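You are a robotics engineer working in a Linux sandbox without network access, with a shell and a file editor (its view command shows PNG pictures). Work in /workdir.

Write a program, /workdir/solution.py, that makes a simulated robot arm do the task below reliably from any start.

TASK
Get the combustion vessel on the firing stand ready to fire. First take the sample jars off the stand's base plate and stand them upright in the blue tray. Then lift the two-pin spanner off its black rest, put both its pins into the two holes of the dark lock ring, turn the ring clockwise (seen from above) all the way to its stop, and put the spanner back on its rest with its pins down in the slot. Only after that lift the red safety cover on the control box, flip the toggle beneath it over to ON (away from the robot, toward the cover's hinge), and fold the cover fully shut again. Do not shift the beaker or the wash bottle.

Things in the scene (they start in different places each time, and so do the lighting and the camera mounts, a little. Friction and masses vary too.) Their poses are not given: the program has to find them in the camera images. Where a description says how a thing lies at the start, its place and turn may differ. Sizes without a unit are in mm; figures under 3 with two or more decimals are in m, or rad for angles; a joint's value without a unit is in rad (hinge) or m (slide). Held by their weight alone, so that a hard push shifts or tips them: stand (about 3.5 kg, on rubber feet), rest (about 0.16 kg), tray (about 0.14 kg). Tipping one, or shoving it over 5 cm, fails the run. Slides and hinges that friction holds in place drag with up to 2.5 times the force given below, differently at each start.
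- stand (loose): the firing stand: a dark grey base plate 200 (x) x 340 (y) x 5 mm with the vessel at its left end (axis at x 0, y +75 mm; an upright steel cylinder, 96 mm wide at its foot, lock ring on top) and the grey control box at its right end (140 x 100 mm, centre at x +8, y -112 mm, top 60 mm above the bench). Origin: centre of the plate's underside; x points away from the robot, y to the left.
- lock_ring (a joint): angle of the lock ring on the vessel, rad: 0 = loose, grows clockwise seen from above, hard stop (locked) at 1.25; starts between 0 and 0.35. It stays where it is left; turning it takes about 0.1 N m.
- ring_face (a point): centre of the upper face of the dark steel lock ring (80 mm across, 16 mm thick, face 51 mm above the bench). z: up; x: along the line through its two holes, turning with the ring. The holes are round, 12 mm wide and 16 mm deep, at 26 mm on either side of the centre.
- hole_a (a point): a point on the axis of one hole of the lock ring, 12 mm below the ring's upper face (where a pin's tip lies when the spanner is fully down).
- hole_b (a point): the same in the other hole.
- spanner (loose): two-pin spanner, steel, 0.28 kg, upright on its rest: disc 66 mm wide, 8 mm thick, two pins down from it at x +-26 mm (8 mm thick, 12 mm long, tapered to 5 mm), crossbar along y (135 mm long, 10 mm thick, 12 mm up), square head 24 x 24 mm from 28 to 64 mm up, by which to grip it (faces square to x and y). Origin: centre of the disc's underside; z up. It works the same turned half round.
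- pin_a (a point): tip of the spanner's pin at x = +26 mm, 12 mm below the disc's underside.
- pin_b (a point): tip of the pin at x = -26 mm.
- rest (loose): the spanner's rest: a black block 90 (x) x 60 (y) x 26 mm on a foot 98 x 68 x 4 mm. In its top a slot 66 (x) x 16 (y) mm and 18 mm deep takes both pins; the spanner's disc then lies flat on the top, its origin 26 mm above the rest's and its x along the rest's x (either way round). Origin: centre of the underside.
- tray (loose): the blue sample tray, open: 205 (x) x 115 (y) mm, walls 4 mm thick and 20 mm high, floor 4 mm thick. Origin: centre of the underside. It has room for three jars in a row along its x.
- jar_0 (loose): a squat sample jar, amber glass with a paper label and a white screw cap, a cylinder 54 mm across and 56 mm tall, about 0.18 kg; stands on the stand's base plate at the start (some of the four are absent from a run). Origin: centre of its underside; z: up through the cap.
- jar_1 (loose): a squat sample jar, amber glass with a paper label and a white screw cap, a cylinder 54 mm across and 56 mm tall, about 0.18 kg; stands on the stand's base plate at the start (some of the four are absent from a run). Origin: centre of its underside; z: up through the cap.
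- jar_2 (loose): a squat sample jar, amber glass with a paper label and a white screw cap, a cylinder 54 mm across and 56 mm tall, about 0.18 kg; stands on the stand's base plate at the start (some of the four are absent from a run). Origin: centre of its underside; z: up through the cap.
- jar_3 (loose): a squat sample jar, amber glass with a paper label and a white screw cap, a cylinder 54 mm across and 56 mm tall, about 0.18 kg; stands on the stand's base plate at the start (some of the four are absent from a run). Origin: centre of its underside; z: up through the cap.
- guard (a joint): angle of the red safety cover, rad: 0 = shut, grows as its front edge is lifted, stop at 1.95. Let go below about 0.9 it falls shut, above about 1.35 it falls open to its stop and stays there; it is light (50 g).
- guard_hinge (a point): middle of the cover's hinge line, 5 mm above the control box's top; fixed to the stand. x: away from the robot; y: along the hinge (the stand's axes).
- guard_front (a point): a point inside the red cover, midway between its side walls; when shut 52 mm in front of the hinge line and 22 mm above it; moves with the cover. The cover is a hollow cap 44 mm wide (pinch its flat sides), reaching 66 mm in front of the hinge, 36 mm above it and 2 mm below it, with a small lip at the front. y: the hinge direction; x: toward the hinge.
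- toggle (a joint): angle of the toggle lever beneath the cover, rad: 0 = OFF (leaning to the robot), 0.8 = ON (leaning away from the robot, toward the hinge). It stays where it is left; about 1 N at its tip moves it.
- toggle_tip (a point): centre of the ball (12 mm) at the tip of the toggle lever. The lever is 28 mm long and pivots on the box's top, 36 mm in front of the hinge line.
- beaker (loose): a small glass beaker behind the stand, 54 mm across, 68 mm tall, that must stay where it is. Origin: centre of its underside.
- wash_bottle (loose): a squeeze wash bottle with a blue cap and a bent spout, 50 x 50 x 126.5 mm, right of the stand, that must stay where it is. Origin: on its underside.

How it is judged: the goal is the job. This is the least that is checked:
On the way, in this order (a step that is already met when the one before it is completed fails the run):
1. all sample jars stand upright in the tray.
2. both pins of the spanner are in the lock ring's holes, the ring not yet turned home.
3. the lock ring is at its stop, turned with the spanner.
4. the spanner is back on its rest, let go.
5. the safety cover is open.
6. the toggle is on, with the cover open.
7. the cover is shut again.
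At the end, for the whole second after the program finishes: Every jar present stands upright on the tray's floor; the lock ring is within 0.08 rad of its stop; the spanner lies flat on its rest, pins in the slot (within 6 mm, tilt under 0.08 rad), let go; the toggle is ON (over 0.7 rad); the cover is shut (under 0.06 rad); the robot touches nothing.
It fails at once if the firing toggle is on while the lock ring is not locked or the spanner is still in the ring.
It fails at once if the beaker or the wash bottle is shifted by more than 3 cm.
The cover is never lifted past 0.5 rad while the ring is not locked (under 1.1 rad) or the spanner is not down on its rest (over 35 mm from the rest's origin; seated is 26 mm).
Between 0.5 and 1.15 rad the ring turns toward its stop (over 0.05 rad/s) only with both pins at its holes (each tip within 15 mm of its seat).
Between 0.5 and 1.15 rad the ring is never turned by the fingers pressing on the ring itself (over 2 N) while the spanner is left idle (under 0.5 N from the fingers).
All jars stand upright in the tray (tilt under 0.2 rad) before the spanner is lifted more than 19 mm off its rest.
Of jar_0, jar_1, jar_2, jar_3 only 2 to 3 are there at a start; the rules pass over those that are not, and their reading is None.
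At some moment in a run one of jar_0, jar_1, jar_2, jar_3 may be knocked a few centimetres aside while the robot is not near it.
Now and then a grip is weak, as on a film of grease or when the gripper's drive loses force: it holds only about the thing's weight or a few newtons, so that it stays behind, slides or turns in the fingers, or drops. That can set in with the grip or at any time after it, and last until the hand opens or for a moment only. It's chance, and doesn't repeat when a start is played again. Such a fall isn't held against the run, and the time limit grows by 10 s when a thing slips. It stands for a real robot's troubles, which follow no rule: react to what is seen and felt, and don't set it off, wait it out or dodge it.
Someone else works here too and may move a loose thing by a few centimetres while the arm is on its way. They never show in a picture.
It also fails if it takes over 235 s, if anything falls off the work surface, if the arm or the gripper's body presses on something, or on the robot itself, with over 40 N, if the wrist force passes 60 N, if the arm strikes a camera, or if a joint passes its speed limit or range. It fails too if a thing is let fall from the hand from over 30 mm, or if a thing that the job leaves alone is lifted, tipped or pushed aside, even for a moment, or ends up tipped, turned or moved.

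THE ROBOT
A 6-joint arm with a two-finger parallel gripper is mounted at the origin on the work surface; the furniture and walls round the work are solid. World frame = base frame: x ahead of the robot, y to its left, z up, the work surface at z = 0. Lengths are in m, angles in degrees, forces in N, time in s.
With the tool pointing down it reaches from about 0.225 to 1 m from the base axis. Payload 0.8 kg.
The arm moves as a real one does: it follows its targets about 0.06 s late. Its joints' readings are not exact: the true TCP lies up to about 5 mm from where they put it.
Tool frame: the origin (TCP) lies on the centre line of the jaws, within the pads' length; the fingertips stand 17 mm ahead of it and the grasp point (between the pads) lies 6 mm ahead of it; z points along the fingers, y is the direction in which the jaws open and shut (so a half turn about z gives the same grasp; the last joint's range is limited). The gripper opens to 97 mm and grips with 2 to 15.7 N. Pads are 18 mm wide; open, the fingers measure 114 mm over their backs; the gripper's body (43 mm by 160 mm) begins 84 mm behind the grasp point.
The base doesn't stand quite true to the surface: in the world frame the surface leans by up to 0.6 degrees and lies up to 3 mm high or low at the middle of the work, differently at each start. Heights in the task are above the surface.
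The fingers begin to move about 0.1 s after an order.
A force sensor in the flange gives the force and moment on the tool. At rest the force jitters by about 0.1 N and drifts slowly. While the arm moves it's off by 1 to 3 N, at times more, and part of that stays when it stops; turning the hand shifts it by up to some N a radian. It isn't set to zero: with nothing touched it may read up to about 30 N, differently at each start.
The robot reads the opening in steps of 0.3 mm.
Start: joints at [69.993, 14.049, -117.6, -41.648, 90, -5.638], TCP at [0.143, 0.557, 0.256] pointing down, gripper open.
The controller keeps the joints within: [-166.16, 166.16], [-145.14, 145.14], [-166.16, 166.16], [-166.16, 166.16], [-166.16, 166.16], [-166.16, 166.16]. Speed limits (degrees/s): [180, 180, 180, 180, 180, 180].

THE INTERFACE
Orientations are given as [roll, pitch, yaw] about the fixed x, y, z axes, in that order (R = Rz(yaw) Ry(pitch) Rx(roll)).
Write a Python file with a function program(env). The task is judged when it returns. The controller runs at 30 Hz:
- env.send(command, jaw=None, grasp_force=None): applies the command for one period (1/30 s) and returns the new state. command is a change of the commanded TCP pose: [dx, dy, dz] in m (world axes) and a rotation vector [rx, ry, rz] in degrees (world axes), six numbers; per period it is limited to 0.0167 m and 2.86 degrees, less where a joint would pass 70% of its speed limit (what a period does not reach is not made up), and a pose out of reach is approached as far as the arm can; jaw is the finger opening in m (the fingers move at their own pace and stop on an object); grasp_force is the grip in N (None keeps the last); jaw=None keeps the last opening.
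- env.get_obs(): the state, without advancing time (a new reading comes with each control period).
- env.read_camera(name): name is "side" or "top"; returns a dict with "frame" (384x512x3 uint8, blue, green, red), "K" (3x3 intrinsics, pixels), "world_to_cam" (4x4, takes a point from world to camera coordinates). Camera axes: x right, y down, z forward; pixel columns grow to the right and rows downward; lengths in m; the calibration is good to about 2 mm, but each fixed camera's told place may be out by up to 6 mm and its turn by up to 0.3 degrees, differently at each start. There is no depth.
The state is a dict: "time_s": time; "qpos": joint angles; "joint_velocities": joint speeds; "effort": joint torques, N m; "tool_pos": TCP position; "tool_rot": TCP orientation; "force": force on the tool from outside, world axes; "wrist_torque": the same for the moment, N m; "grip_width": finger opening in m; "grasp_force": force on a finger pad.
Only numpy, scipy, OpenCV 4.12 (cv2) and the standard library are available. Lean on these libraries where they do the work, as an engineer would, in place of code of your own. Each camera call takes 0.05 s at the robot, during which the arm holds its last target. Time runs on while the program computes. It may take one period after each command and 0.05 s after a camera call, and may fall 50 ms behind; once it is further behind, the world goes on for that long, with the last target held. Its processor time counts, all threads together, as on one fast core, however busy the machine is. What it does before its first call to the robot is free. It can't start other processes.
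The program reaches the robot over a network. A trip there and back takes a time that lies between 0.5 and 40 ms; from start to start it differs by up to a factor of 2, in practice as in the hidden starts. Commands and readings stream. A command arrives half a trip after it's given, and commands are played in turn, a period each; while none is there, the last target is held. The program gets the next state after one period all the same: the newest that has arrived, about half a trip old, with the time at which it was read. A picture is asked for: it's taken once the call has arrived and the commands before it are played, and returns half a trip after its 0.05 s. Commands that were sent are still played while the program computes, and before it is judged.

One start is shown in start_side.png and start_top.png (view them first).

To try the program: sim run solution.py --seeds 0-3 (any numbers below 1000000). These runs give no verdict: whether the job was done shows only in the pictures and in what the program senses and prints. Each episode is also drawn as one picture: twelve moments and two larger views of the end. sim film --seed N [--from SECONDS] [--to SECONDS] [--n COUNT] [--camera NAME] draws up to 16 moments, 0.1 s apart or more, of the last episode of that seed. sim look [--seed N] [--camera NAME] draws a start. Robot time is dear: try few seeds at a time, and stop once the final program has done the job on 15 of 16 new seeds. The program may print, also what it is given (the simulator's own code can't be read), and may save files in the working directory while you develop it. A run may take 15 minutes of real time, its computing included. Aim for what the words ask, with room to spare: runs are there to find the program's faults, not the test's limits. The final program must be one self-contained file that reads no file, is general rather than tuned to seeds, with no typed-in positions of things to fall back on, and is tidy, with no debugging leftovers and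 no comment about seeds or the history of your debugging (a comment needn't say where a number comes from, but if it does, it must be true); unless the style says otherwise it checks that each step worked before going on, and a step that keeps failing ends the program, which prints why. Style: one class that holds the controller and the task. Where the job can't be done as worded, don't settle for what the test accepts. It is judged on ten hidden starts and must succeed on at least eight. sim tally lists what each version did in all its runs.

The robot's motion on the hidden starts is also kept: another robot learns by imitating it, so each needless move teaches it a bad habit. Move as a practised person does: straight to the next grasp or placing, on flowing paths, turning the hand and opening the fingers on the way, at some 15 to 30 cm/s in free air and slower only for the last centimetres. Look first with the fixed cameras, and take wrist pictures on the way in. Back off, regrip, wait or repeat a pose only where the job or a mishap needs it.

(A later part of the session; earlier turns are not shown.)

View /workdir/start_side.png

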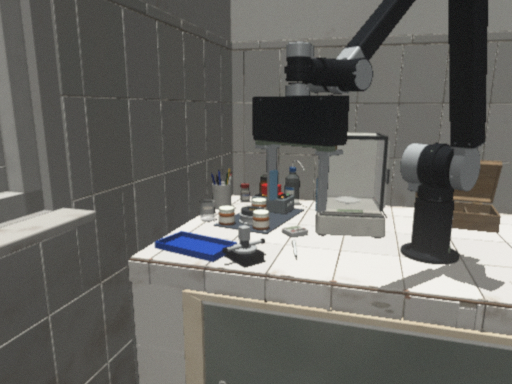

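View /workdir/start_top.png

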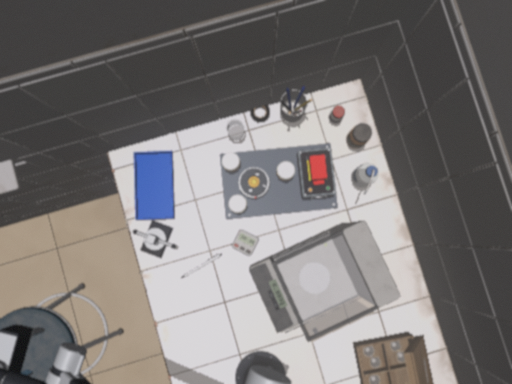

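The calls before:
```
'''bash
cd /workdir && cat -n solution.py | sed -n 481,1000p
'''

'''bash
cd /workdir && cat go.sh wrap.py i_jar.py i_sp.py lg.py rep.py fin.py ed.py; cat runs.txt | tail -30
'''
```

```text
   481	        if channel not in view.slopes:
   482	            gx, gy = (cv2.Sobel(view.channels[channel], cv2.CV_32F, *d, scale=1 / 8) for d in ((1, 0), (0, 1)))
   483	            scale = (1 - view.hidden) / (cv2.magnitude(gx, gy) + 8)
   484	            view.slopes[channel] = gx * scale, gy * scale
   485	        return view.slopes[channel]
   486	
   487	    def match(self, view, outline, pose, reach):
   488	        """How well the outline fits when shifted by up to reach pixels each way from pose."""
   489	        points, normals = self.place_outline(view, outline, pose)
   490	        pixels = self.project(view, points)
   491	        across = self.project(view, points + 0.005 * normals) - pixels
   492	        across *= outline[:, 7:] / np.linalg.norm(across, axis=1, keepdims=True)
   493	        score = np.zeros((2 * reach + 1, 2 * reach + 1), np.float32)
   494	        height, width = view.hidden.shape
   495	        for (u, v), direction, channel in zip(np.rint(pixels).astype(int).tolist(), across.tolist(), outline[:, 6]):
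   496	            u0, u1, v0, v1 = max(u - reach, 0), min(u + reach + 1, width), max(v - reach, 0), min(v + reach + 1, height)
   497	            if u0 < u1 and v0 < v1:
   498	                window = score[v0 - v + reach:v1 - v + reach, u0 - u + reach:u1 - u + reach]
   499	                for slope, weight in zip(self.edge_directions(view, int(channel)), direction):
   500	                    cv2.scaleAdd(slope[v0:v1, u0:u1], weight, window, window)
   501	        return score / len(outline)
   502	
   503	    def shifted(self, view, outline, pose, pixels):
   504	        z = outline[:, 4:6].mean()
   505	        return np.r_[self.unproject(view, self.project(view, np.r_[pose[:2], z]) + pixels, z), pose[2]]
   506	
   507	    def search(self, view, outline, guess, reach, sweep):
   508	        """The best match within reach pixels and sweep radians of guess, refined."""
   509	        step = 0.008 / np.linalg.norm(outline[:, :2], axis=1).max()
   510	        best, found = -np.inf, guess
   511	        for yaw in guess[2] + np.linspace(-sweep, sweep, 2 * int(sweep / step) + 1):
   512	            pose = np.r_[guess[:2], yaw]
   513	            _, score, _, pixel = cv2.minMaxLoc(self.match(view, outline, pose, reach))
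   514	            if score > best:
   515	                best, found = score, self.shifted(view, outline, pose, np.array(pixel) - reach)
   516	        return self.refine(view, outline, found)
   517	
   518	    def refine(self, view, outline, pose, rim=False):
   519	        """Pull the outline onto the nearest edges.
   520	
   521	        Returns the pose, the share of the outline in sight, and the share of that which fits.
   522	        With rim, an edge is taken where the brightness has fallen by a fifth, which does not
   523	        depend on what lies beyond a thin dark rim.
   524	        """
   525	        pose, rows = np.array(pose, float), np.arange(len(outline))
   526	        pitch = 0.0005
   527	        along = np.arange(-24, 25) * pitch
   528	        for reach in (0.007, 0.005, 0.004):
   529	            points, normals = self.place_outline(view, outline, pose)
   530	            lines = points[:, None] + along[:, None] * normals[:, None]
   531	            profiles = outline[:, 7:] * np.where(outline[:, 6:7] == GREY,
   532	                                                 *(self.sample(view, c, lines) for c in view.channels))
   533	            slopes = gaussian_filter1d(profiles, 1.5, order=1, axis=1)
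   534	            peak = np.argmax(np.where(abs(along) <= reach, slopes, -np.inf), axis=1)
   535	            a, b, c = (slopes[rows, peak + k] for k in (-1, 0, 1))
   536	            offsets = along[peak] + pitch * np.clip((a - c) / np.minimum(2 * (a - 2 * b + c), -1e-6), -1, 1)
   537	            seen = self.sample(view, view.hidden, points, smooth=False) == 0
   538	            good = seen & (b > 1.2) & (b >= np.maximum(a, c))
   539	            if rim:
   540	                level = 0.8 * profiles[rows, np.maximum(peak - 10, 0)]
   541	                inside = (profiles < level[:, None]) & (np.arange(len(along)) <= peak[:, None] + 4)
   542	                last = np.minimum(len(along) - 1 - np.argmax(inside[:, ::-1], axis=1), len(along) - 2)
   543	                a, b = profiles[rows, last], profiles[rows, last + 1]
   544	                offsets = along[last] + pitch * np.clip((level - a) / np.maximum(b - a, 1e-3), 0, 1)
   545	                good &= (level < -90) & (b > level)
   546	            arms = points[:, :2] - pose[:2]
   547	            jacobian = np.c_[normals[:, :2], arms[:, 0] * normals[:, 1] - arms[:, 1] * normals[:, 0]]
   548	            change = np.zeros(3)
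   549	            for scale in (0.004, 0.002, 0.001, 0.001):
   550	                weighted = jacobian.T * good / (1 + ((offsets - jacobian @ change) / scale) ** 2)
   551	                change = np.linalg.solve(weighted @ jacobian + np.diag([0.05, 0.05, 0.1 if rim else 1e-4]), weighted @ offsets)
   552	            pose += change
   553	        fits = good & (abs(offsets - jacobian @ change) < 0.002)
   554	        firmness = np.linalg.eigvalsh(normals[fits, :2].T @ normals[fits, :2])[0]
   555	        return SimpleNamespace(pose=pose, seen=seen.mean(), fit=fits.sum() / max(seen.sum(), 1), firm=firmness > 5)
   556	
   557	    def follow(self, view, outline, pose):
   558	        """The pose of a thing seen before; the old one if too much of it is hidden."""
   559	        near = self.refine(view, outline, pose)
   560	        if near.fit < 0.7:
   561	            far = self.search(view, outline, pose, 22, 0.35)
   562	            if far.fit * far.seen > near.fit * near.seen + 0.1:
   563	                near = far
   564	        return near.pose if near.firm and near.seen > 0.5 and near.fit > 0.6 else pose
   565	
   566	    def sight_marker(self, view, hand):
   567	        """Note where the gripper's top plate shows against where the arm's readings put it."""
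   568	        rotation = hand_rotation(hand).as_matrix()
   569	        flat = OUTLINES.marker
   570	        skew = turn(-MARKER_SKEW).T
   571	        centre = hand[:3] - MARKER_HEIGHT * rotation[:, 2]
   572	        points, normals = (flat[:, k:k + 2] @ skew @ rotation[:, :2].T for k in (0, 2))
   573	        heights = centre[2] + points[:, 2]
   574	        outline = np.c_[points[:, :2], normals[:, :2], heights, heights, flat[:, 6:]]
   575	        guess = np.r_[self.for_camera(centre)[:2], 0]
   576	        guess = self.shifted(view, outline, guess, np.array(cv2.minMaxLoc(self.match(view, outline, guess, 7))[3]) - 7)
   577	        found = self.refine(view, outline, guess, rim=True)
   578	        share = found.seen * found.fit
   579	        if found.firm and share > 0.28 and abs(found.pose[2]) < 0.012:
   580	            self.sightings.append((centre, found.pose[:2] - centre[:2], 0.0005 / share + 0.04 * self.speed))
   581	
   582	    def find_jars(self, view):
   583	        """Update the jars from the white caps in sight; those the arm hides stay as they were."""
   584	        centre, reach = np.r_[(self.stand[:2] + self.tray[:2]) / 2, 0], 100
   585	        score = self.match(view, OUTLINES.jar, centre, reach)
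   586	        caps = []
   587	        for row, column in np.argwhere((score == maximum_filter(score, 9)) & (score > 0.35)):
   588	            guess = self.shifted(view, OUTLINES.jar, centre, np.array([column, row]) - reach)
   589	            on_stand = (abs(to_local(self.stand, guess[:2])) < (0.11, 0.18)).all()
   590	            if on_stand or self.in_tray(guess[:2]):
   591	                likely = score[row, column] > 0.5
   592	            else:  # on the white bench a cap is faint, so it is only looked for where one may be
   593	                likely = (any(np.linalg.norm(guess[:2] - jar) < 0.01 for jar in self.jars)
   594	                          or self.stray is not None and np.linalg.norm(guess[:2] - self.stray) < 0.13)
   595	            if not likely or np.linalg.norm(guess[:2] - self.rest[:2]) < 0.04:
   596	                continue
   597	            found = self.refine(view, OUTLINES.jar, guess)
   598	            inside = np.c_[to_world(found.pose, 0.6 * OUTLINES.jar[:, :2]), OUTLINES.jar[:, 4]]
   599	            grey, warm = (self.sample(view, channel, inside) for channel in view.channels)
   600	            if found.firm and found.seen > 0.7 and found.fit > 0.5 and np.median(grey) > 90 and np.ptp(warm) < 30:
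   601	                caps.append(found)
   602	        jars = [cap.pose[:2] for cap in sorted(caps, key=lambda cap: -cap.fit)]
   603	        gone = [jar for jar in self.jars if all(np.linalg.norm(jar - other) > 0.045 for other in jars)]
   604	        for jar in gone:
   605	            rim, _ = self.place_outline(view, OUTLINES.jar, np.r_[jar, 0])
   606	            if self.sample(view, view.hidden, rim, smooth=False).mean() > 0.1:
   607	                jars.append(jar)
   608	            else:
   609	                self.stray = jar
   610	        self.jars = jars[:self.jar_count or None]
   611	        if len(self.jars) == self.jar_count:
   612	            self.stray = None
   613	
   614	    def ring_angle(self, view):
   615	        """The lock ring's angle, from its white index mark and its holes; None if hidden."""
   616	        angles = np.arange(-0.4, RING_TRAVEL + 0.4, 0.01)
   617	        directions = self.stand[2] + HOLES_LOCKED + RING_TRAVEL - angles
   618	        centre = to_world(self.stand, VESSEL)
   619	
   620	        def spots(offset, radii, z):
   621	            rays = np.c_[np.cos(directions + offset), np.sin(directions + offset)]
   622	            xy = centre + np.array(radii)[:, None, None] * rays
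   623	            return np.concatenate([xy, np.full((*xy.shape[:2], 1), z)], axis=2)
   624	
   625	        mark = spots(-np.pi / 2, (0.028, 0.031, 0.034), RING_TOP)
   626	        holes = spots(0, (-0.026, 0.026), RING_TOP - 0.008)
   627	        if self.sample(view, view.hidden, mark, smooth=False).any():
   628	            return None
   629	        light = (self.sample(view, view.channels[GREY], mark).mean(0)
   630	                 + 0.5 * self.sample(view, view.channels[GREY], holes).sum(0))
   631	        light = gaussian_filter1d(light, 5)
   632	        ridge = light[30:-30] - np.maximum(light[:-60], light[60:])
   633	        return angles[30 + np.argmax(light[30:-30] * (ridge > 0.7 * ridge.max()))] if ridge.max() > 12 else None
   634	
   635	    def cover_angle(self):
   636	        """The cover's angle: the one whose shape best matches the red in the side camera."""
   637	        view = self.picture("side")
   638	        blue, green, red = cv2.split(view.frame.astype(np.float32))
   639	        reds = np.maximum(0, (red - green - 2 * abs(green - blue)) / (red + 20))
   640	        angles, scores = np.linspace(0, COVER_STOP, 14), []
   641	        for angle in angles:
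   642	            corners = [self.cover_point(angle, front, up, side)
   643	                       for front in (-0.004, 0.066) for up in (-0.002, 0.036) for side in (-0.022, 0.022)]
   644	            shape = np.zeros_like(reds)
   645	            cv2.fillConvexPoly(shape, cv2.convexHull(np.rint(self.project(view, np.array(corners))).astype(np.int32)), 1)
   646	            x, y, w, h = cv2.boundingRect(shape.astype(np.uint8))
   647	            scores.append(cv2.matchTemplate(reds[y - 3:y + h + 3, x - 3:x + w + 3], shape[y:y + h, x:x + w],
   648	                                            cv2.TM_CCORR).max())
   649	        angle = angles[np.argmax(scores)]
   650	        return 0.0 if angle < 0.5 else COVER_STOP if angle > 1.3 else angle  # it falls to either end
   651	
   652	    def top_view(self):
   653	        """A picture from above, with the arm masked out and the hand's place in it noted."""
   654	        view = self.picture("top")
   655	        hand = self.hand()
   656	        centres, radii = self.arm_balls(self.for_camera(hand), self.obs["grip_width"])
   657	        view.hidden = self.mask_of(view, centres[0, -34:], radii[-34:] + 0.004)
   658	        if self.speed < 0.1 and self.stand is not None:
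   659	            self.sight_marker(view, hand)
   660	        view.hidden, view.slopes = self.mask_of(view, centres[0], radii + 0.006), {}
   661	        self.view = view
   662	        return view
   663	
   664	    def survey(self):
   665	        """Find everything in a first picture."""
   666	        view = self.top_view()
   667	        middle = np.r_[self.unproject(view, np.array(view.frame.shape[1::-1]) / 2, 0), 0]
   668	
   669	        def find(name, outline, guess, reach, sweep):
   670	            found = self.search(view, outline, guess, reach, sweep)
   671	            found = self.search(view, outline, found.pose, 4, 0.1)
   672	            if found.fit < 0.55:
   673	                raise RuntimeError(f"the {name} is not to be seen")
   674	            return found.pose
   675	
   676	        bluest = cv2.minMaxLoc(cv2.blur(view.channels[WARM], (61, 61)))[2]
   677	        blue = np.r_[self.unproject(view, bluest, 0), 0]
   678	        self.stand = find("stand", OUTLINES.stand[::2], middle, 80, 0.5)
   679	        self.tray = find("tray", OUTLINES.tray[::2], blue, 20, np.pi / 2)
   680	        self.rest = find("spanner", np.vstack([OUTLINES.rest[::3], OUTLINES.spanner[::2]]), self.tray, 75, np.pi / 2)
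   681	        wall = self.search(view, OUTLINES.wall, np.r_[to_world(self.stand, (0.25, 0)), 0], 50, 0.5)
   682	        balance = self.search(view, OUTLINES.balance, np.r_[self.stand[:2] / 2, 0], 90, 0.8)
   683	        if wall.fit > 0.5:
   684	            self.fixtures.append((np.r_[to_world(wall.pose, (0.5, 0)), wall.pose[2]], (0.5, 2), 0, 2))
   685	        if balance.fit > 0.5:
   686	            self.fixtures.append((np.r_[to_world(balance.pose, (0, -0.03)), balance.pose[2]], (0.102, 0.126), 0, 0.305))
   687	        self.update(view)
   688	        self.jar_count = len(self.jars)
   689	
   690	    def update(self, view):
   691	        self.stand = self.follow(view, OUTLINES.stand, self.stand)
   692	        self.tray = self.follow(view, OUTLINES.tray, self.tray)
   693	        loaded = np.vstack([OUTLINES.rest, OUTLINES.spanner])
   694	        self.rest = self.follow(view, loaded if self.spanner_on == "rest" else OUTLINES.rest, self.rest)
   695	        self.find_jars(view)
   696	        angle = self.ring_angle(view) if self.spanner_on in ("rest", "hand") else None
   697	        self.ring = self.ring if angle is None else angle
   698	
   699	    def look(self):
   700	        self.update(self.top_view())
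   701	
   702	    # -------------------------------------------------------------------- jars
   703	
   704	    def in_tray(self, jar):
   705	        return (np.abs(to_local(self.tray, jar)) < TRAY_INSIDE - JAR_RADIUS + 0.004).all()
   706	
   707	    def tray_contents(self):
   708	        return [to_local(self.tray, jar) for jar in self.jars if self.in_tray(jar)]
< truncated lines 229-263 >
...crowding(poses, TRAY_JAW, self.obstacles()) + 0.3 * abs(poses[:, 3] - self.goal()[3])
   744	                - 2 * np.linalg.norm(poses[:, :2] - self.stand[:2], axis=1))
   745	        return choices[np.argmin(cost)]
   746	
   747	    def pick_jar(self):
   748	        """Grip the standing jar that is nearest to the tray."""
   749	        jar = min(self.loose_jars(), key=lambda other: np.linalg.norm(other - self.tray[:2]))
   750	        grasp = self.jar_grasp(jar)
   751	
   752	        def plan():
   753	            nonlocal jar, grasp
   754	            jar = min(self.loose_jars() or [jar], key=lambda other: np.linalg.norm(other - jar))
   755	            if np.linalg.norm(jar - grasp[:2]) > 0.004:
   756	                grasp = self.jar_grasp(jar)
   757	            return self.for_arm(np.r_[jar, grasp[2:]])
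   758	
   759	        clear = self.height_to_clear(self.command, jar, 0.06) + FINGERTIP + 0.012
   760	        self.rise(clear)
   761	        self.jaw = JAR_JAW
   762	        target = self.travel(plan, clear, (0.12,) if self.sightings else (0.12, 0))
   763	        if not (self.reach(target) and self.close_on(2 * JAR_RADIUS, FIRM_GRIP)):
   764	            return False
   765	        self.held_at, self.carry_lean = np.array([0, -JAR_GRIP]), target[4]
   766	        self.jars = [other for other in self.jars if np.linalg.norm(other - jar) > JAR_RADIUS]
   767	        return True
   768	
   769	    def pick_lying_jar(self):
   770	        """Grip a jar that has fallen over, leaning toward its cap so that a quarter turn rights it."""
   771	        found = self.search(self.view, OUTLINES.lying_jar, np.r_[self.stray, 0], 60, np.pi)
   772	        if found.fit < 0.5:
   773	            return False
   774	        centre, capward = found.pose[:2], found.pose[2]
   775	        yaw = nearest_half_turn(capward, 0.3)
   776	        side = np.sign(np.cos(yaw - capward))
   777	        ahead, above = 0.008, 0.010  # the TCP from the jar's centre
   778	        grip = np.r_[centre + ahead * turn(capward)[:, 0], self.support(centre) + JAR_RADIUS + above]
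   779	        poses = np.array([[*grip, yaw, side * lean] for lean in np.radians([45, 52, 38, 60, 30])])
   780	        grasp = poses[np.argmin(self.crowding(poses, JAR_JAW, self.obstacles()).round(3))]
   781	        self.jaw = TRAY_JAW
   782	        target = self.travel(lambda: self.for_arm(grasp), 0.12)
   783	        if not (self.reach(target) and self.close_on(2 * JAR_RADIUS, FIRM_GRIP)):
   784	            return False
   785	        self.held_at = np.array([side * above, -JAR_HEIGHT / 2 - ahead])
   786	        self.carry_lean, self.stray = grasp[4] - side * np.pi / 2, None
   787	        return True
   788	
   789	    def place_jar(self):
   790	        """Carry the held jar to the tray and let go of it there; False if it was lost on the way."""
   791	        contents, (spot, yaw) = self.tray_contents(), self.jar_placing()
   792	
   793	        def plan():
   794	            nonlocal contents, spot, yaw
   795	            now = self.tray_contents()
   796	            if len(now) != len(contents) or (now and cdist(now, contents).min(1).max() > 0.005):
   797	                contents, (spot, yaw) = now, self.jar_placing()
   798	            return self.for_arm(self.holding_pose(np.r_[to_world(self.tray, spot), TRAY_FLOOR], yaw))
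   799	
   800	        def lost():
   801	            return not self.holds(2 * JAR_RADIUS)
   802	
   803	        for _ in range(TRIES):
   804	            tallest = self.height_to_clear(self.command, to_world(self.tray, spot), JAR_RADIUS + 0.012)
   805	            if abs(self.command[4] - self.carry_lean) > 0.1:
   806	                tallest = max(tallest, PLATE_TOP + JAR_HEIGHT) + 0.015
   807	            target = self.travel(plan, max(tallest + JAR_GRIP + 0.014, self.command[2] + 0.04), (0.07,), lost)
   808	            height = None if target is None else self.touch_down(target[2], 0.006, 4)
   809	            if lost():
   810	                self.stray = self.obs["tool_pos"][:2]
   811	                return False
   812	            if height is not None and height > 0.008:
   813	                # Either the jar has slid down in the fingers, or something is now in its way.
   814	                self.look()
   815	                if height > 0.03 or np.linalg.norm((plan() - target)[:2]) > 0.004:
   816	                    self.stand_back()
   817	                    continue
   818	            self.release(TRAY_JAW)
   819	            self.jars.append(to_world(self.tray, spot))
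   820	            self.look()
   821	            return True
   822	        raise RuntimeError("there is no clear place in the tray to set the jar down")
   823	
   824	    def jars_cleared(self):
   825	        return len(self.tray_contents()) == self.jar_count
   826	
   827	    def clear_jars(self):
   828	        failures = 0
   829	        while not self.jars_cleared():
   830	            picked = self.pick_jar() if len(self.jars) == self.jar_count else failures and self.pick_lying_jar()
   831	            if picked and self.place_jar():
   832	                continue
   833	            failures += 1
   834	            if failures > TRIES:
   835	                raise RuntimeError("a jar could not be " + ("found" if self.stray is not None else "moved to the tray"))
   836	            self.halt()
   837	            self.release(TRAY_JAW)
   838	            self.stand_back(0.09 if self.stray is None else 0.2)
   839	
   840	    # ----------------------------------------------------------------- spanner
   841	
   842	    def least_lean(self, poses, opening, near=0.0):
   843	        """The lean closest to near that leaves the arm room at all the poses."""
   844	        leans = np.radians(np.arange(0, 36, 4))
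   845	        trials = np.array([[*pose[:4], lean] for lean in leans for pose in poses])
   846	        crowding = self.crowding(trials, opening).reshape(len(leans), -1).max(1)
   847	        return leans[np.argmin(200 * crowding + abs(leans - near))]
   848	
   849	    def seat_on_ring(self, angle):
   850	        """The spanner's origin and yaw with its pins in the holes of the ring at that angle."""
   851	        return np.r_[to_world(self.stand, VESSEL), RING_TOP, self.stand[2] + HOLES_LOCKED + RING_TRAVEL - angle]
   852	
   853	    def seat_on_rest(self):
   854	        return np.r_[self.rest[:2], REST_TOP, nearest_half_turn(self.rest[2], -0.3)]
   855	
   856	    def spanner_pose(self, seat):
   857	        """The hand's pose that has the spanner at seat; the jaws shut along the line of its pins."""
   858	        return self.holding_pose(seat, seat[3] + np.pi / 2)
   859	
   860	    def find_spanner(self, near):
   861	        """Note where the last picture shows the spanner: on its rest, in the ring, or fallen near a place."""
   862	        for name, seat, sweep in (("rest", self.seat_on_rest(), 0.2), ("ring", self.seat_on_ring(0.6), 0.8)):
   863	            outline = OUTLINES.spanner + (seat[2] - REST_TOP) * np.array([0, 0, 0, 0, 1, 1, 0, 0])
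   864	            found = self.search(self.view, outline, seat[[0, 1, 3]], 2, sweep)
   865	            if found.fit > 0.6 and found.seen > 0.7 and np.linalg.norm(found.pose[:2] - seat[:2]) < 0.0055:
   866	                self.spanner_on, self.spanner = name, np.r_[found.pose[:2], seat[2], found.pose[2]]
   867	                return
   868	        found = self.search(self.view, OUTLINES.tipped_spanner, np.r_[near[:2], 0], 40, np.pi)
   869	        floor = self.support(found.pose[:2])
   870	        outline = OUTLINES.tipped_spanner + floor * np.array([0, 0, 0, 0, 1, 1, 0, 0])
   871	        found = self.search(self.view, outline, found.pose, 4, 0.0)
   872	        self.spanner_on = "bench" if found.fit > 0.5 else None
   873	        self.spanner = np.r_[found.pose[:2], floor + PIN_LENGTH, found.pose[2]]
   874	
   875	    def pick_spanner(self, undisturbed):
   876	        """Grip the spanner by its head. While undisturbed, it lies square on its rest."""
   877	        def seat():
   878	            return self.seat_on_rest() if undisturbed else self.spanner
   879	
   880	        def plan():
   881	            if self.spanner_on != "bench":
   882	                return self.for_arm(self.spanner_pose(seat()))
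   883	            low_side = self.spanner[3] + np.pi / 2
   884	            yaw = nearest_half_turn(low_side, 0.9)
   885	            axis = np.r_[np.sin(SPANNER_TIP) * turn(low_side)[:, 0], np.cos(SPANNER_TIP)]
   886	            return self.for_arm(np.r_[self.spanner[:3] + SPANNER_GRIP * axis, yaw,
   887	                                      self.carry_lean + SPANNER_TIP * np.cos(yaw - low_side)])
   888	
   889	        self.held_at = np.array([0, -SPANNER_GRIP])
   890	        self.carry_lean = self.least_lean([self.spanner_pose(self.seat_on_ring(a)) for a in (0, RING_TRAVEL)],
   891	                                          HEAD_WIDTH)
   892	        clear = max(seat()[2], REST_TOP) + HEAD_TOP + FINGERTIP + 0.010
   893	        self.rise(clear)
   894	        self.jaw = SPANNER_JAW
   895	        if not (self.reach(self.travel(plan, clear, (0.09,))) and self.close_on(HEAD_WIDTH, FIRM_GRIP)):
   896	            return False
   897	        if self.spanner_on != "bench":
   898	            hand = self.for_camera(self.hand())
   899	            self.held_at = np.array([(seat()[:2] - hand[:2]) @ turn(hand[3])[:, 0], seat()[2] - hand[2]])
   900	        return True
   901	
   902	    def spanner_lost(self):
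   903	        return not self.holds(HEAD_WIDTH)
   904	
   905	    def seat_spanner(self, seat):
   906	        """Carry the held spanner over to seat() and feel its pins in.
   907	
   908	        Returns how far above the seat it came to bear; None if it was lost or the grip gave way.
   909	        """
   910	        def plan():
   911	            return self.for_arm(self.spanner_pose(seat()))
   912	
   913	        self.spanner_on = "hand"
   914	        tallest = max(RING_TOP, self.height_to_clear(self.command, seat(), 0.045))
   915	        clear = max(tallest + PIN_LENGTH - self.held_at[1] + 0.010, self.command[2] + 0.04)
   916	        self.aim_height(self.goal()[2] + PIN_LENGTH + 0.004, 0.07)
   917	        self.play(lambda: self.queue[:, 2].sum() < 0.004)
   918	        target = self.travel(plan, clear, (0.11,), self.spanner_lost)
   919	        if target is None:
   920	            return None
   921	        height = self.touch_down(target[2], PIN_LENGTH + 0.005, 8)
   922	        for bearing in np.radians([0, 180, 90, 270, 45, 225, 135, 315]):
   923	            if height is None or self.spanner_lost() or abs(height - PIN_LENGTH) > SEATED:
   924	                break
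   925	            # The pins stand on the face beside their holes: try a little way off.
   926	            self.aim_height(target[2] + height + 0.006, NEAR_SPEED)
   927	            self.hold(0.2)
   928	            self.look()
   929	            self.aim([*(plan()[:2] + 0.0035 * turn(target[3] + bearing)[:, 0]), KEEP, KEEP, KEEP], NEAR_SPEED)
   930	            self.play()
   931	            self.hold(0.15)
   932	            height = self.touch_down(target[2], np.inf, 8)
   933	        print("seat", height)
   934	        return None if self.spanner_lost() else height
   935	
   936	    def turn_ring(self):
   937	        """Turn the seated spanner clockwise; True if the ring's stop is felt where it should be."""
   938	        home = self.seat_on_ring(RING_TRAVEL)[3] + np.pi / 2
   939	        width, record = self.obs["grip_width"], []
   940	
   941	        def blocked():
   942	            # The torque reading drifts as the hand turns, so it is held against its own trend.
   943	            yaw, torque = self.hand()[3], self.felt(1)[5]
   944	            record.append((yaw, torque))
   945	            past = np.array([row for row in record if 0.06 < row[0] - yaw < 0.4])
   946	            rise = torque - np.polyval(np.polyfit(*past.T, 1), yaw) if len(past) > 6 else 0.0
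   947	            if yaw > home + 0.02:
   948	                return self.spanner_lost() or rise > 0.8
   949	            return self.spanner_lost() or rise > 0.17 or self.obs["grip_width"] > width + 0.0012
   950	
   951	        # The pins have play in the holes, so the stop comes a little past home.
   952	        self.aim_height(self.obs["tool_pos"][2] + 0.003, NEAR_SPEED)
   953	        self.aim([KEEP, KEEP, KEEP, min(home + 0.05, self.command[3]), KEEP], turn_speed=0.8)
   954	        self.play(lambda: blocked() or self.command[3] < home + 0.1)
   955	        if self.command[3] < home + 0.1:
   956	            self.aim([KEEP, KEEP, KEEP, home - 0.3, KEEP], turn_speed=0.35)
   957	        felt_stop = self.play(blocked)
   958	        self.halt()
   959	        reached = self.hand()[3]
   960	        print("stop", felt_stop, reached - home)
   961	        self.aim([KEEP, KEEP, KEEP, reached + 0.05, KEEP])
   962	        self.play()
   963	        if felt_stop and reached < home and not self.spanner_lost():
   964	            self.ring = RING_TRAVEL
   965	        return self.ring_locked()
   966	
   967	    def ring_locked(self):
   968	        return self.ring > RING_TRAVEL - 0.07
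   969	
   970	    def use_spanner(self, undisturbed):
   971	        """Pick up the spanner, lock the ring if it is not locked, and set the spanner on its rest.
   972	
   973	        One that has fallen, or will not go into the ring, is set on its rest to be gripped afresh.
   974	        True if the ring is locked and the spanner has gone home.
   975	        """
   976	        if not (self.pick_spanner(undisturbed) and self.jars_cleared()):
   977	            return False
   978	        if self.spanner_on == "rest" and not self.ring_locked():
   979	            height = self.seat_spanner(lambda: self.seat_on_ring(self.ring))
   980	            if height is None:
   981	                return False
   982	            if height < SEATED:
   983	                self.spanner_on = "ring"
   984	        if self.spanner_on == "ring" and not self.ring_locked() and not self.turn_ring():
   985	            return False
   986	        height = self.seat_spanner(self.seat_on_rest)
   987	        if not self.spanner_lost() and (height is None or height > SEATED):
   988	            self.stand_back()
   989	            height = self.seat_spanner(self.seat_on_rest)
   990	        return height is not None and height < SEATED and self.ring_locked()
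   991	
   992	    def lock_ring(self):
   993	        """Lock the ring and return the spanner; both are checked on the way to the cover."""
   994	        for attempt in range(TRIES + 1):
   995	            done = self.use_spanner(attempt == 0)
   996	            place = self.hand()
   997	            self.halt()
   998	            self.release(SPANNER_JAW)
   999	            self.spanner_on = "rest" if done else None
  1000	            if done:
```

```text
#!/bin/bash
cd /workdir; cat solution.py wrap.py > dev.py; [ -n "$2" ] && cat $2 >> dev.py; sim run dev.py --seeds $1 | tee -a runs.txt


import pickle as _pk, time as _t, traceback as _tb, sys as _sys
class _Env:
    def __init__(s, env): s.env, s.log, s.pics, s.r = env, [], [], None
    def get_obs(s): return s.env.get_obs()
    def send(s, c, jaw=None, grasp_force=None):
        f = _sys._getframe(2); names = []
        while f and len(names) < 6: names.append(f.f_code.co_name); f = f.f_back
        jaw, grasp_force = _inject(s, jaw, grasp_force, names)
        o = s.env.send(c, jaw=jaw, grasp_force=grasp_force)
        s.log.append((o, s.r.command.copy(), jaw, names)); return o
    def read_camera(s, n):
        c = s.env.read_camera(n); s.pics.append(dict(name=n, cam=c, obs=s.env.get_obs(), i=len(s.log))); return c
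def _inject(s, jaw, force, names): return jaw, force
#INJECT
def program(env):
    cv2.setNumThreads(1)
    e = _Env(env); r = e.r = FiringPrep(e)
    up = r.update
    def update(view):
        up(view)
        e.pics[-1].update(stand=r.stand, tray=r.tray, rest=r.rest, jars=list(r.jars), ring=r.ring, ns=len(r.sightings), speed=r.speed, spanner=getattr(r,'spanner',None))
    r.update = update
    tag = '%d' % (_t.time() * 1000 % 1e9)
    try: r.run()
    except RuntimeError as x: print('Stopped:', x)
    except Exception: print(_tb.format_exc())
    finally:
        try:
            print('log', tag); _pk.dump(dict(log=e.log, pics=e.pics, sight=r.sightings, fix=r.fixtures), open('data/r_%s.pkl' % tag, 'wb'))
        except Exception: pass
    e.read_camera('top'); e.read_camera('side')
    _pk.dump(dict(log=e.log, pics=e.pics, sight=r.sightings, fix=r.fixtures), open('data/r_%s.pkl' % tag, 'wb'))

_st = dict(n=0, t=None, done=set())
def _inject(s, jaw, force, names):
    o = s.r.obs; t = o['time_s']
    if _st['t'] is not None and t < _st['t'] + 0.35: return _st['w'], force
    rng = _st.setdefault('rng', np.random.default_rng(int(abs(o['force'][0]) * 1000)))
    for key, name, w in (('jar', 'place_jar', .059), ('sp', 'seat_spanner', .028)):
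        if key in MODES and name in names and 'travel' in names and key not in _st['done']:
            k = _st.setdefault(key, [rng.uniform(0.2, 0.9), 0])
            left = np.linalg.norm(s.r.queue.sum(0)[:2]); k[1] = max(k[1], left)
            if k[1] > .05 and left < k[0] * k[1]:
                _st['done'].add(key); _st['t'] = t; _st['w'] = w; print('DROP', key, round(t, 1), o['tool_pos'].round(3)); return w, force
    return jaw, force
MODES=('jar',)

_st = dict(n=0, t=None, done=set())
def _inject(s, jaw, force, names):
    o = s.r.obs; t = o['time_s']
    if _st['t'] is not None and t < _st['t'] + 0.35: return _st['w'], force
    rng = _st.setdefault('rng', np.random.default_rng(int(abs(o['force'][0]) * 1000)))
    for key, name, w in (('jar', 'place_jar', .059), ('sp', 'seat_spanner', .028)):
        if key in MODES and name in names and 'travel' in names and key not in _st['done']:
            k = _st.setdefault(key, [rng.uniform(0.2, 0.9), 0])
            left = np.linalg.norm(s.r.queue.sum(0)[:2]); k[1] = max(k[1], left)
            if k[1] > .05 and left < k[0] * k[1]:
                _st['done'].add(key); _st['t'] = t; _st['w'] = w; print('DROP', key, round(t, 1), o['tool_pos'].round(3)); return w, force
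    return jaw, force
MODES=('sp',)
import sys
from ut import *
import solution as S
def load(tag): return pickle.load(open('data/r_%s.pkl'%tag,'rb'))
if __name__=='__main__':
    d=load(sys.argv[1]);a,b=float(sys.argv[2]),float(sys.argv[3]);k=int(sys.argv[4]) if len(sys.argv)>4 else 1
    z=None
    for o,c,j,n in d['log'][::k]:
        if a<=o['time_s']<=b:
            w=np.r_[o['force'],o['wrist_torque']]
            if z is None:z=w
            w=w-z;p=o['tool_pos']*1e3;e=p-c[:3]*1e3
            print('%.2f p %.1f %.1f %.1f y%.1f l%.1f e %.1f %.1f %.1f %.1f F %.1f %.1f %.1f T %.2f %.2f %.2f w%.1f g%.1f'%(o['time_s'],*p,o['tool_rot'][2],o['tool_rot'][1],*e,o['tool_rot'][2]-np.degrees(c[3]),*w,o['grip_width']*1e3,o['grasp_force']),[x for x in n if x not in('play','hold','run','program','tick')][:2])
from lg import *
from off import Env
def events(d):
    ev=[];last=None
    for i,(o,c,j,n) in enumerate(d['log']):
        n=[x for x in n if x not in('play','hold','run','program','tick')][:2]
        if n!=last: ev.append((n,i));last=n
    return ev
for tag in sys.argv[1:]:
    d=load(tag);r=S.FiringPrep(Env(d['log'][0][0],None));r.sightings=d['sight'];ev=events(d);print(tag)
    print('  sight',' '.join('(%.2f %.2f %.2f: %.1f %.1f)'%(*s[0],*s[1]*1e3) for s in d['sight'] if s[2]<.0012))
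    P=[p for p in d['pics'] if 'jars' in p]
    for k,(n,i) in enumerate(ev):
        o=d['log'][i][0];r.obs=o;h=r.for_camera(r.hand());t=o['time_s']
        if n[:2]==['close_on','pick_jar']:
            r.obs=d['log'][ev[k+1][1]][0];h=r.for_camera(r.hand())
            J=np.array([p for p in P if p['obs']['time_s']<t][-1]['jars'])-h[:2];J=J[np.argmin(np.linalg.norm(J,axis=1))];print('  pick %.1f yaw %.0f lean %.0f'%(t,*np.degrees(h[3:])),(J@S.turn(h[3])*1e3).round(1),'z%.1f'%(h[2]*1e3-47),end='')
        if n[:2]==['release','place_jar']:
            Q=[p for p in P if p['obs']['time_s']>t+1.5][1];J=np.array(Q['jars'])-h[:2];J=J[np.argmin(np.linalg.norm(J,axis=1))];print('  place yaw %.0f'%np.degrees(h[3]),(J@S.turn(h[3])*1e3).round(1),'z%.1f'%(h[2]*1e3-46),'tray shift',((Q['tray']-[p for p in P if p['obs']['time_s']<t][-1]['tray'])*1e3).round(1))
        if n[:1]==['close_on'] and n[1] in('swing_cover','push_toggle','pick_spanner'):
            o2=d['log'][ev[k+1][1]][0];y=S.turn(h[3])[:,1];print('  ',n[1],'lean %.0f'%np.degrees(h[4]),'dy %.1f F %.1f w %.1f'%((o2['tool_pos']-d['log'][i+4][0]['tool_pos'])[:2]@y*1e3,(o2['force']-o['force'])[:2]@y,o2['grip_width']*1e3))
    c=np.array([np.r_[o['tool_pos'],np.radians(o['tool_rot'][[2,1]])] for o,*_ in d['log']]);r.stand=P[0]['stand']
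    cc=np.array([r.for_camera(x) for x in c]);print('  fixtures',[round(r.clearance(cc,.06,[f]).min()*1e3) for f in d['fix']])
from lg import *
L=[]
for tag in sys.argv[1:]:
    d=load(tag);t,s=d['pics'][-2]['cam']['frame'],d['pics'][-1]['cam']['frame']
    im=np.vstack([cv2.resize(t[105:290,115:375],None,fx=1.85,fy=1.85,interpolation=cv2.INTER_CUBIC)[:,:480],cv2.resize(s[165:280,145:330],None,fx=2.6,fy=2.6,interpolation=cv2.INTER_CUBIC)[:,:480]]);cv2.putText(im,tag,(5,20),0,.6,(0,255,0),2);L.append(im)
    P=[p for p in d['pics'] if 'jars' in p];p=P[-1]
    gaps=[(round(b[0]['time_s'],1),round(b[0]['time_s']-a[0]['time_s'],2)) for a,b in zip(d['log'],d['log'][1:]) if b[0]['time_s']-a[0]['time_s']>.17]
    print(tag,'ring %.2f'%p['ring'],(S.to_local(p['tray'],np.array(p['jars']))*1e3).round().tolist(),'stand moved',((p['stand']-P[0]['stand'])*1e3).round(1),'rest',((p['rest']-P[0]['rest'])*1e3).round(1),gaps)
cv2.imwrite('t.png',grid(L,4))
s=open('solution.py').read()
def rep(a,b):
    global s
    assert s.count(a)>=1,a
    s=s.replace(a,b)
def between(a,b,new):
    global s
    i=s.index(a);j=s.index(b,i);s=s[:i]+new+s[j:]
def save(): open('solution.py','w').write(s)
4 run
seed 24: ran (20.62 s, 0.5 s of it while the program computed)
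  peaks (forces smoothed over 0.04 s; joint_speed as a share of its limit): {'wrist_N': 13.62, 'joint_speed': 0.47}; upsets: ['tray was moved 35 mm at 1.3 s']
  printed:
    DROP sp 17.2 [0.574 0.265 0.134]
    Stopped: the spanner is lost
    log 220349647
seed 25: ran (26.56 s, 0.33 s of it while the program computed)
  peaks (forces smoothed over 0.04 s; joint_speed as a share of its limit): {'wrist_N': 18.65, 'joint_speed': 0.42}
  printed:
    DROP sp 23.1 [0.574 0.201 0.132]
    Stopped: the spanner is lost
    log 220349757
seed 26: ran (20.32 s, 0.47 s of it while the program computed)
  peaks (forces smoothed over 0.04 s; joint_speed as a share of its limit): {'wrist_N': 14.35, 'joint_speed': 0.38}
  printed:
    DROP sp 17.1 [0.487 0.179 0.136]
    Stopped: the spanner is lost
    log 220349544
seed 27: ran (19.52 s, 0.19 s of it while the program computed)
  peaks (forces smoothed over 0.04 s; joint_speed as a share of its limit): {'wrist_N': 9.08, 'joint_speed': 0.37}; upsets: ['tray was moved 32 mm at 1.6 s']
  printed:
    DROP sp 16.0 [0.528 0.116 0.146]
    Stopped: the spanner is lost
    log 220350219
seed 24 drawn, picture: /workdir/pics/film_38_24.png
seed 25 drawn, picture: /workdir/pics/film_38_25.png
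seed 26 drawn, picture: /workdir/pics/film_38_26.png
seed 27 drawn, picture: /workdir/pics/film_38_27.png
4 run
```

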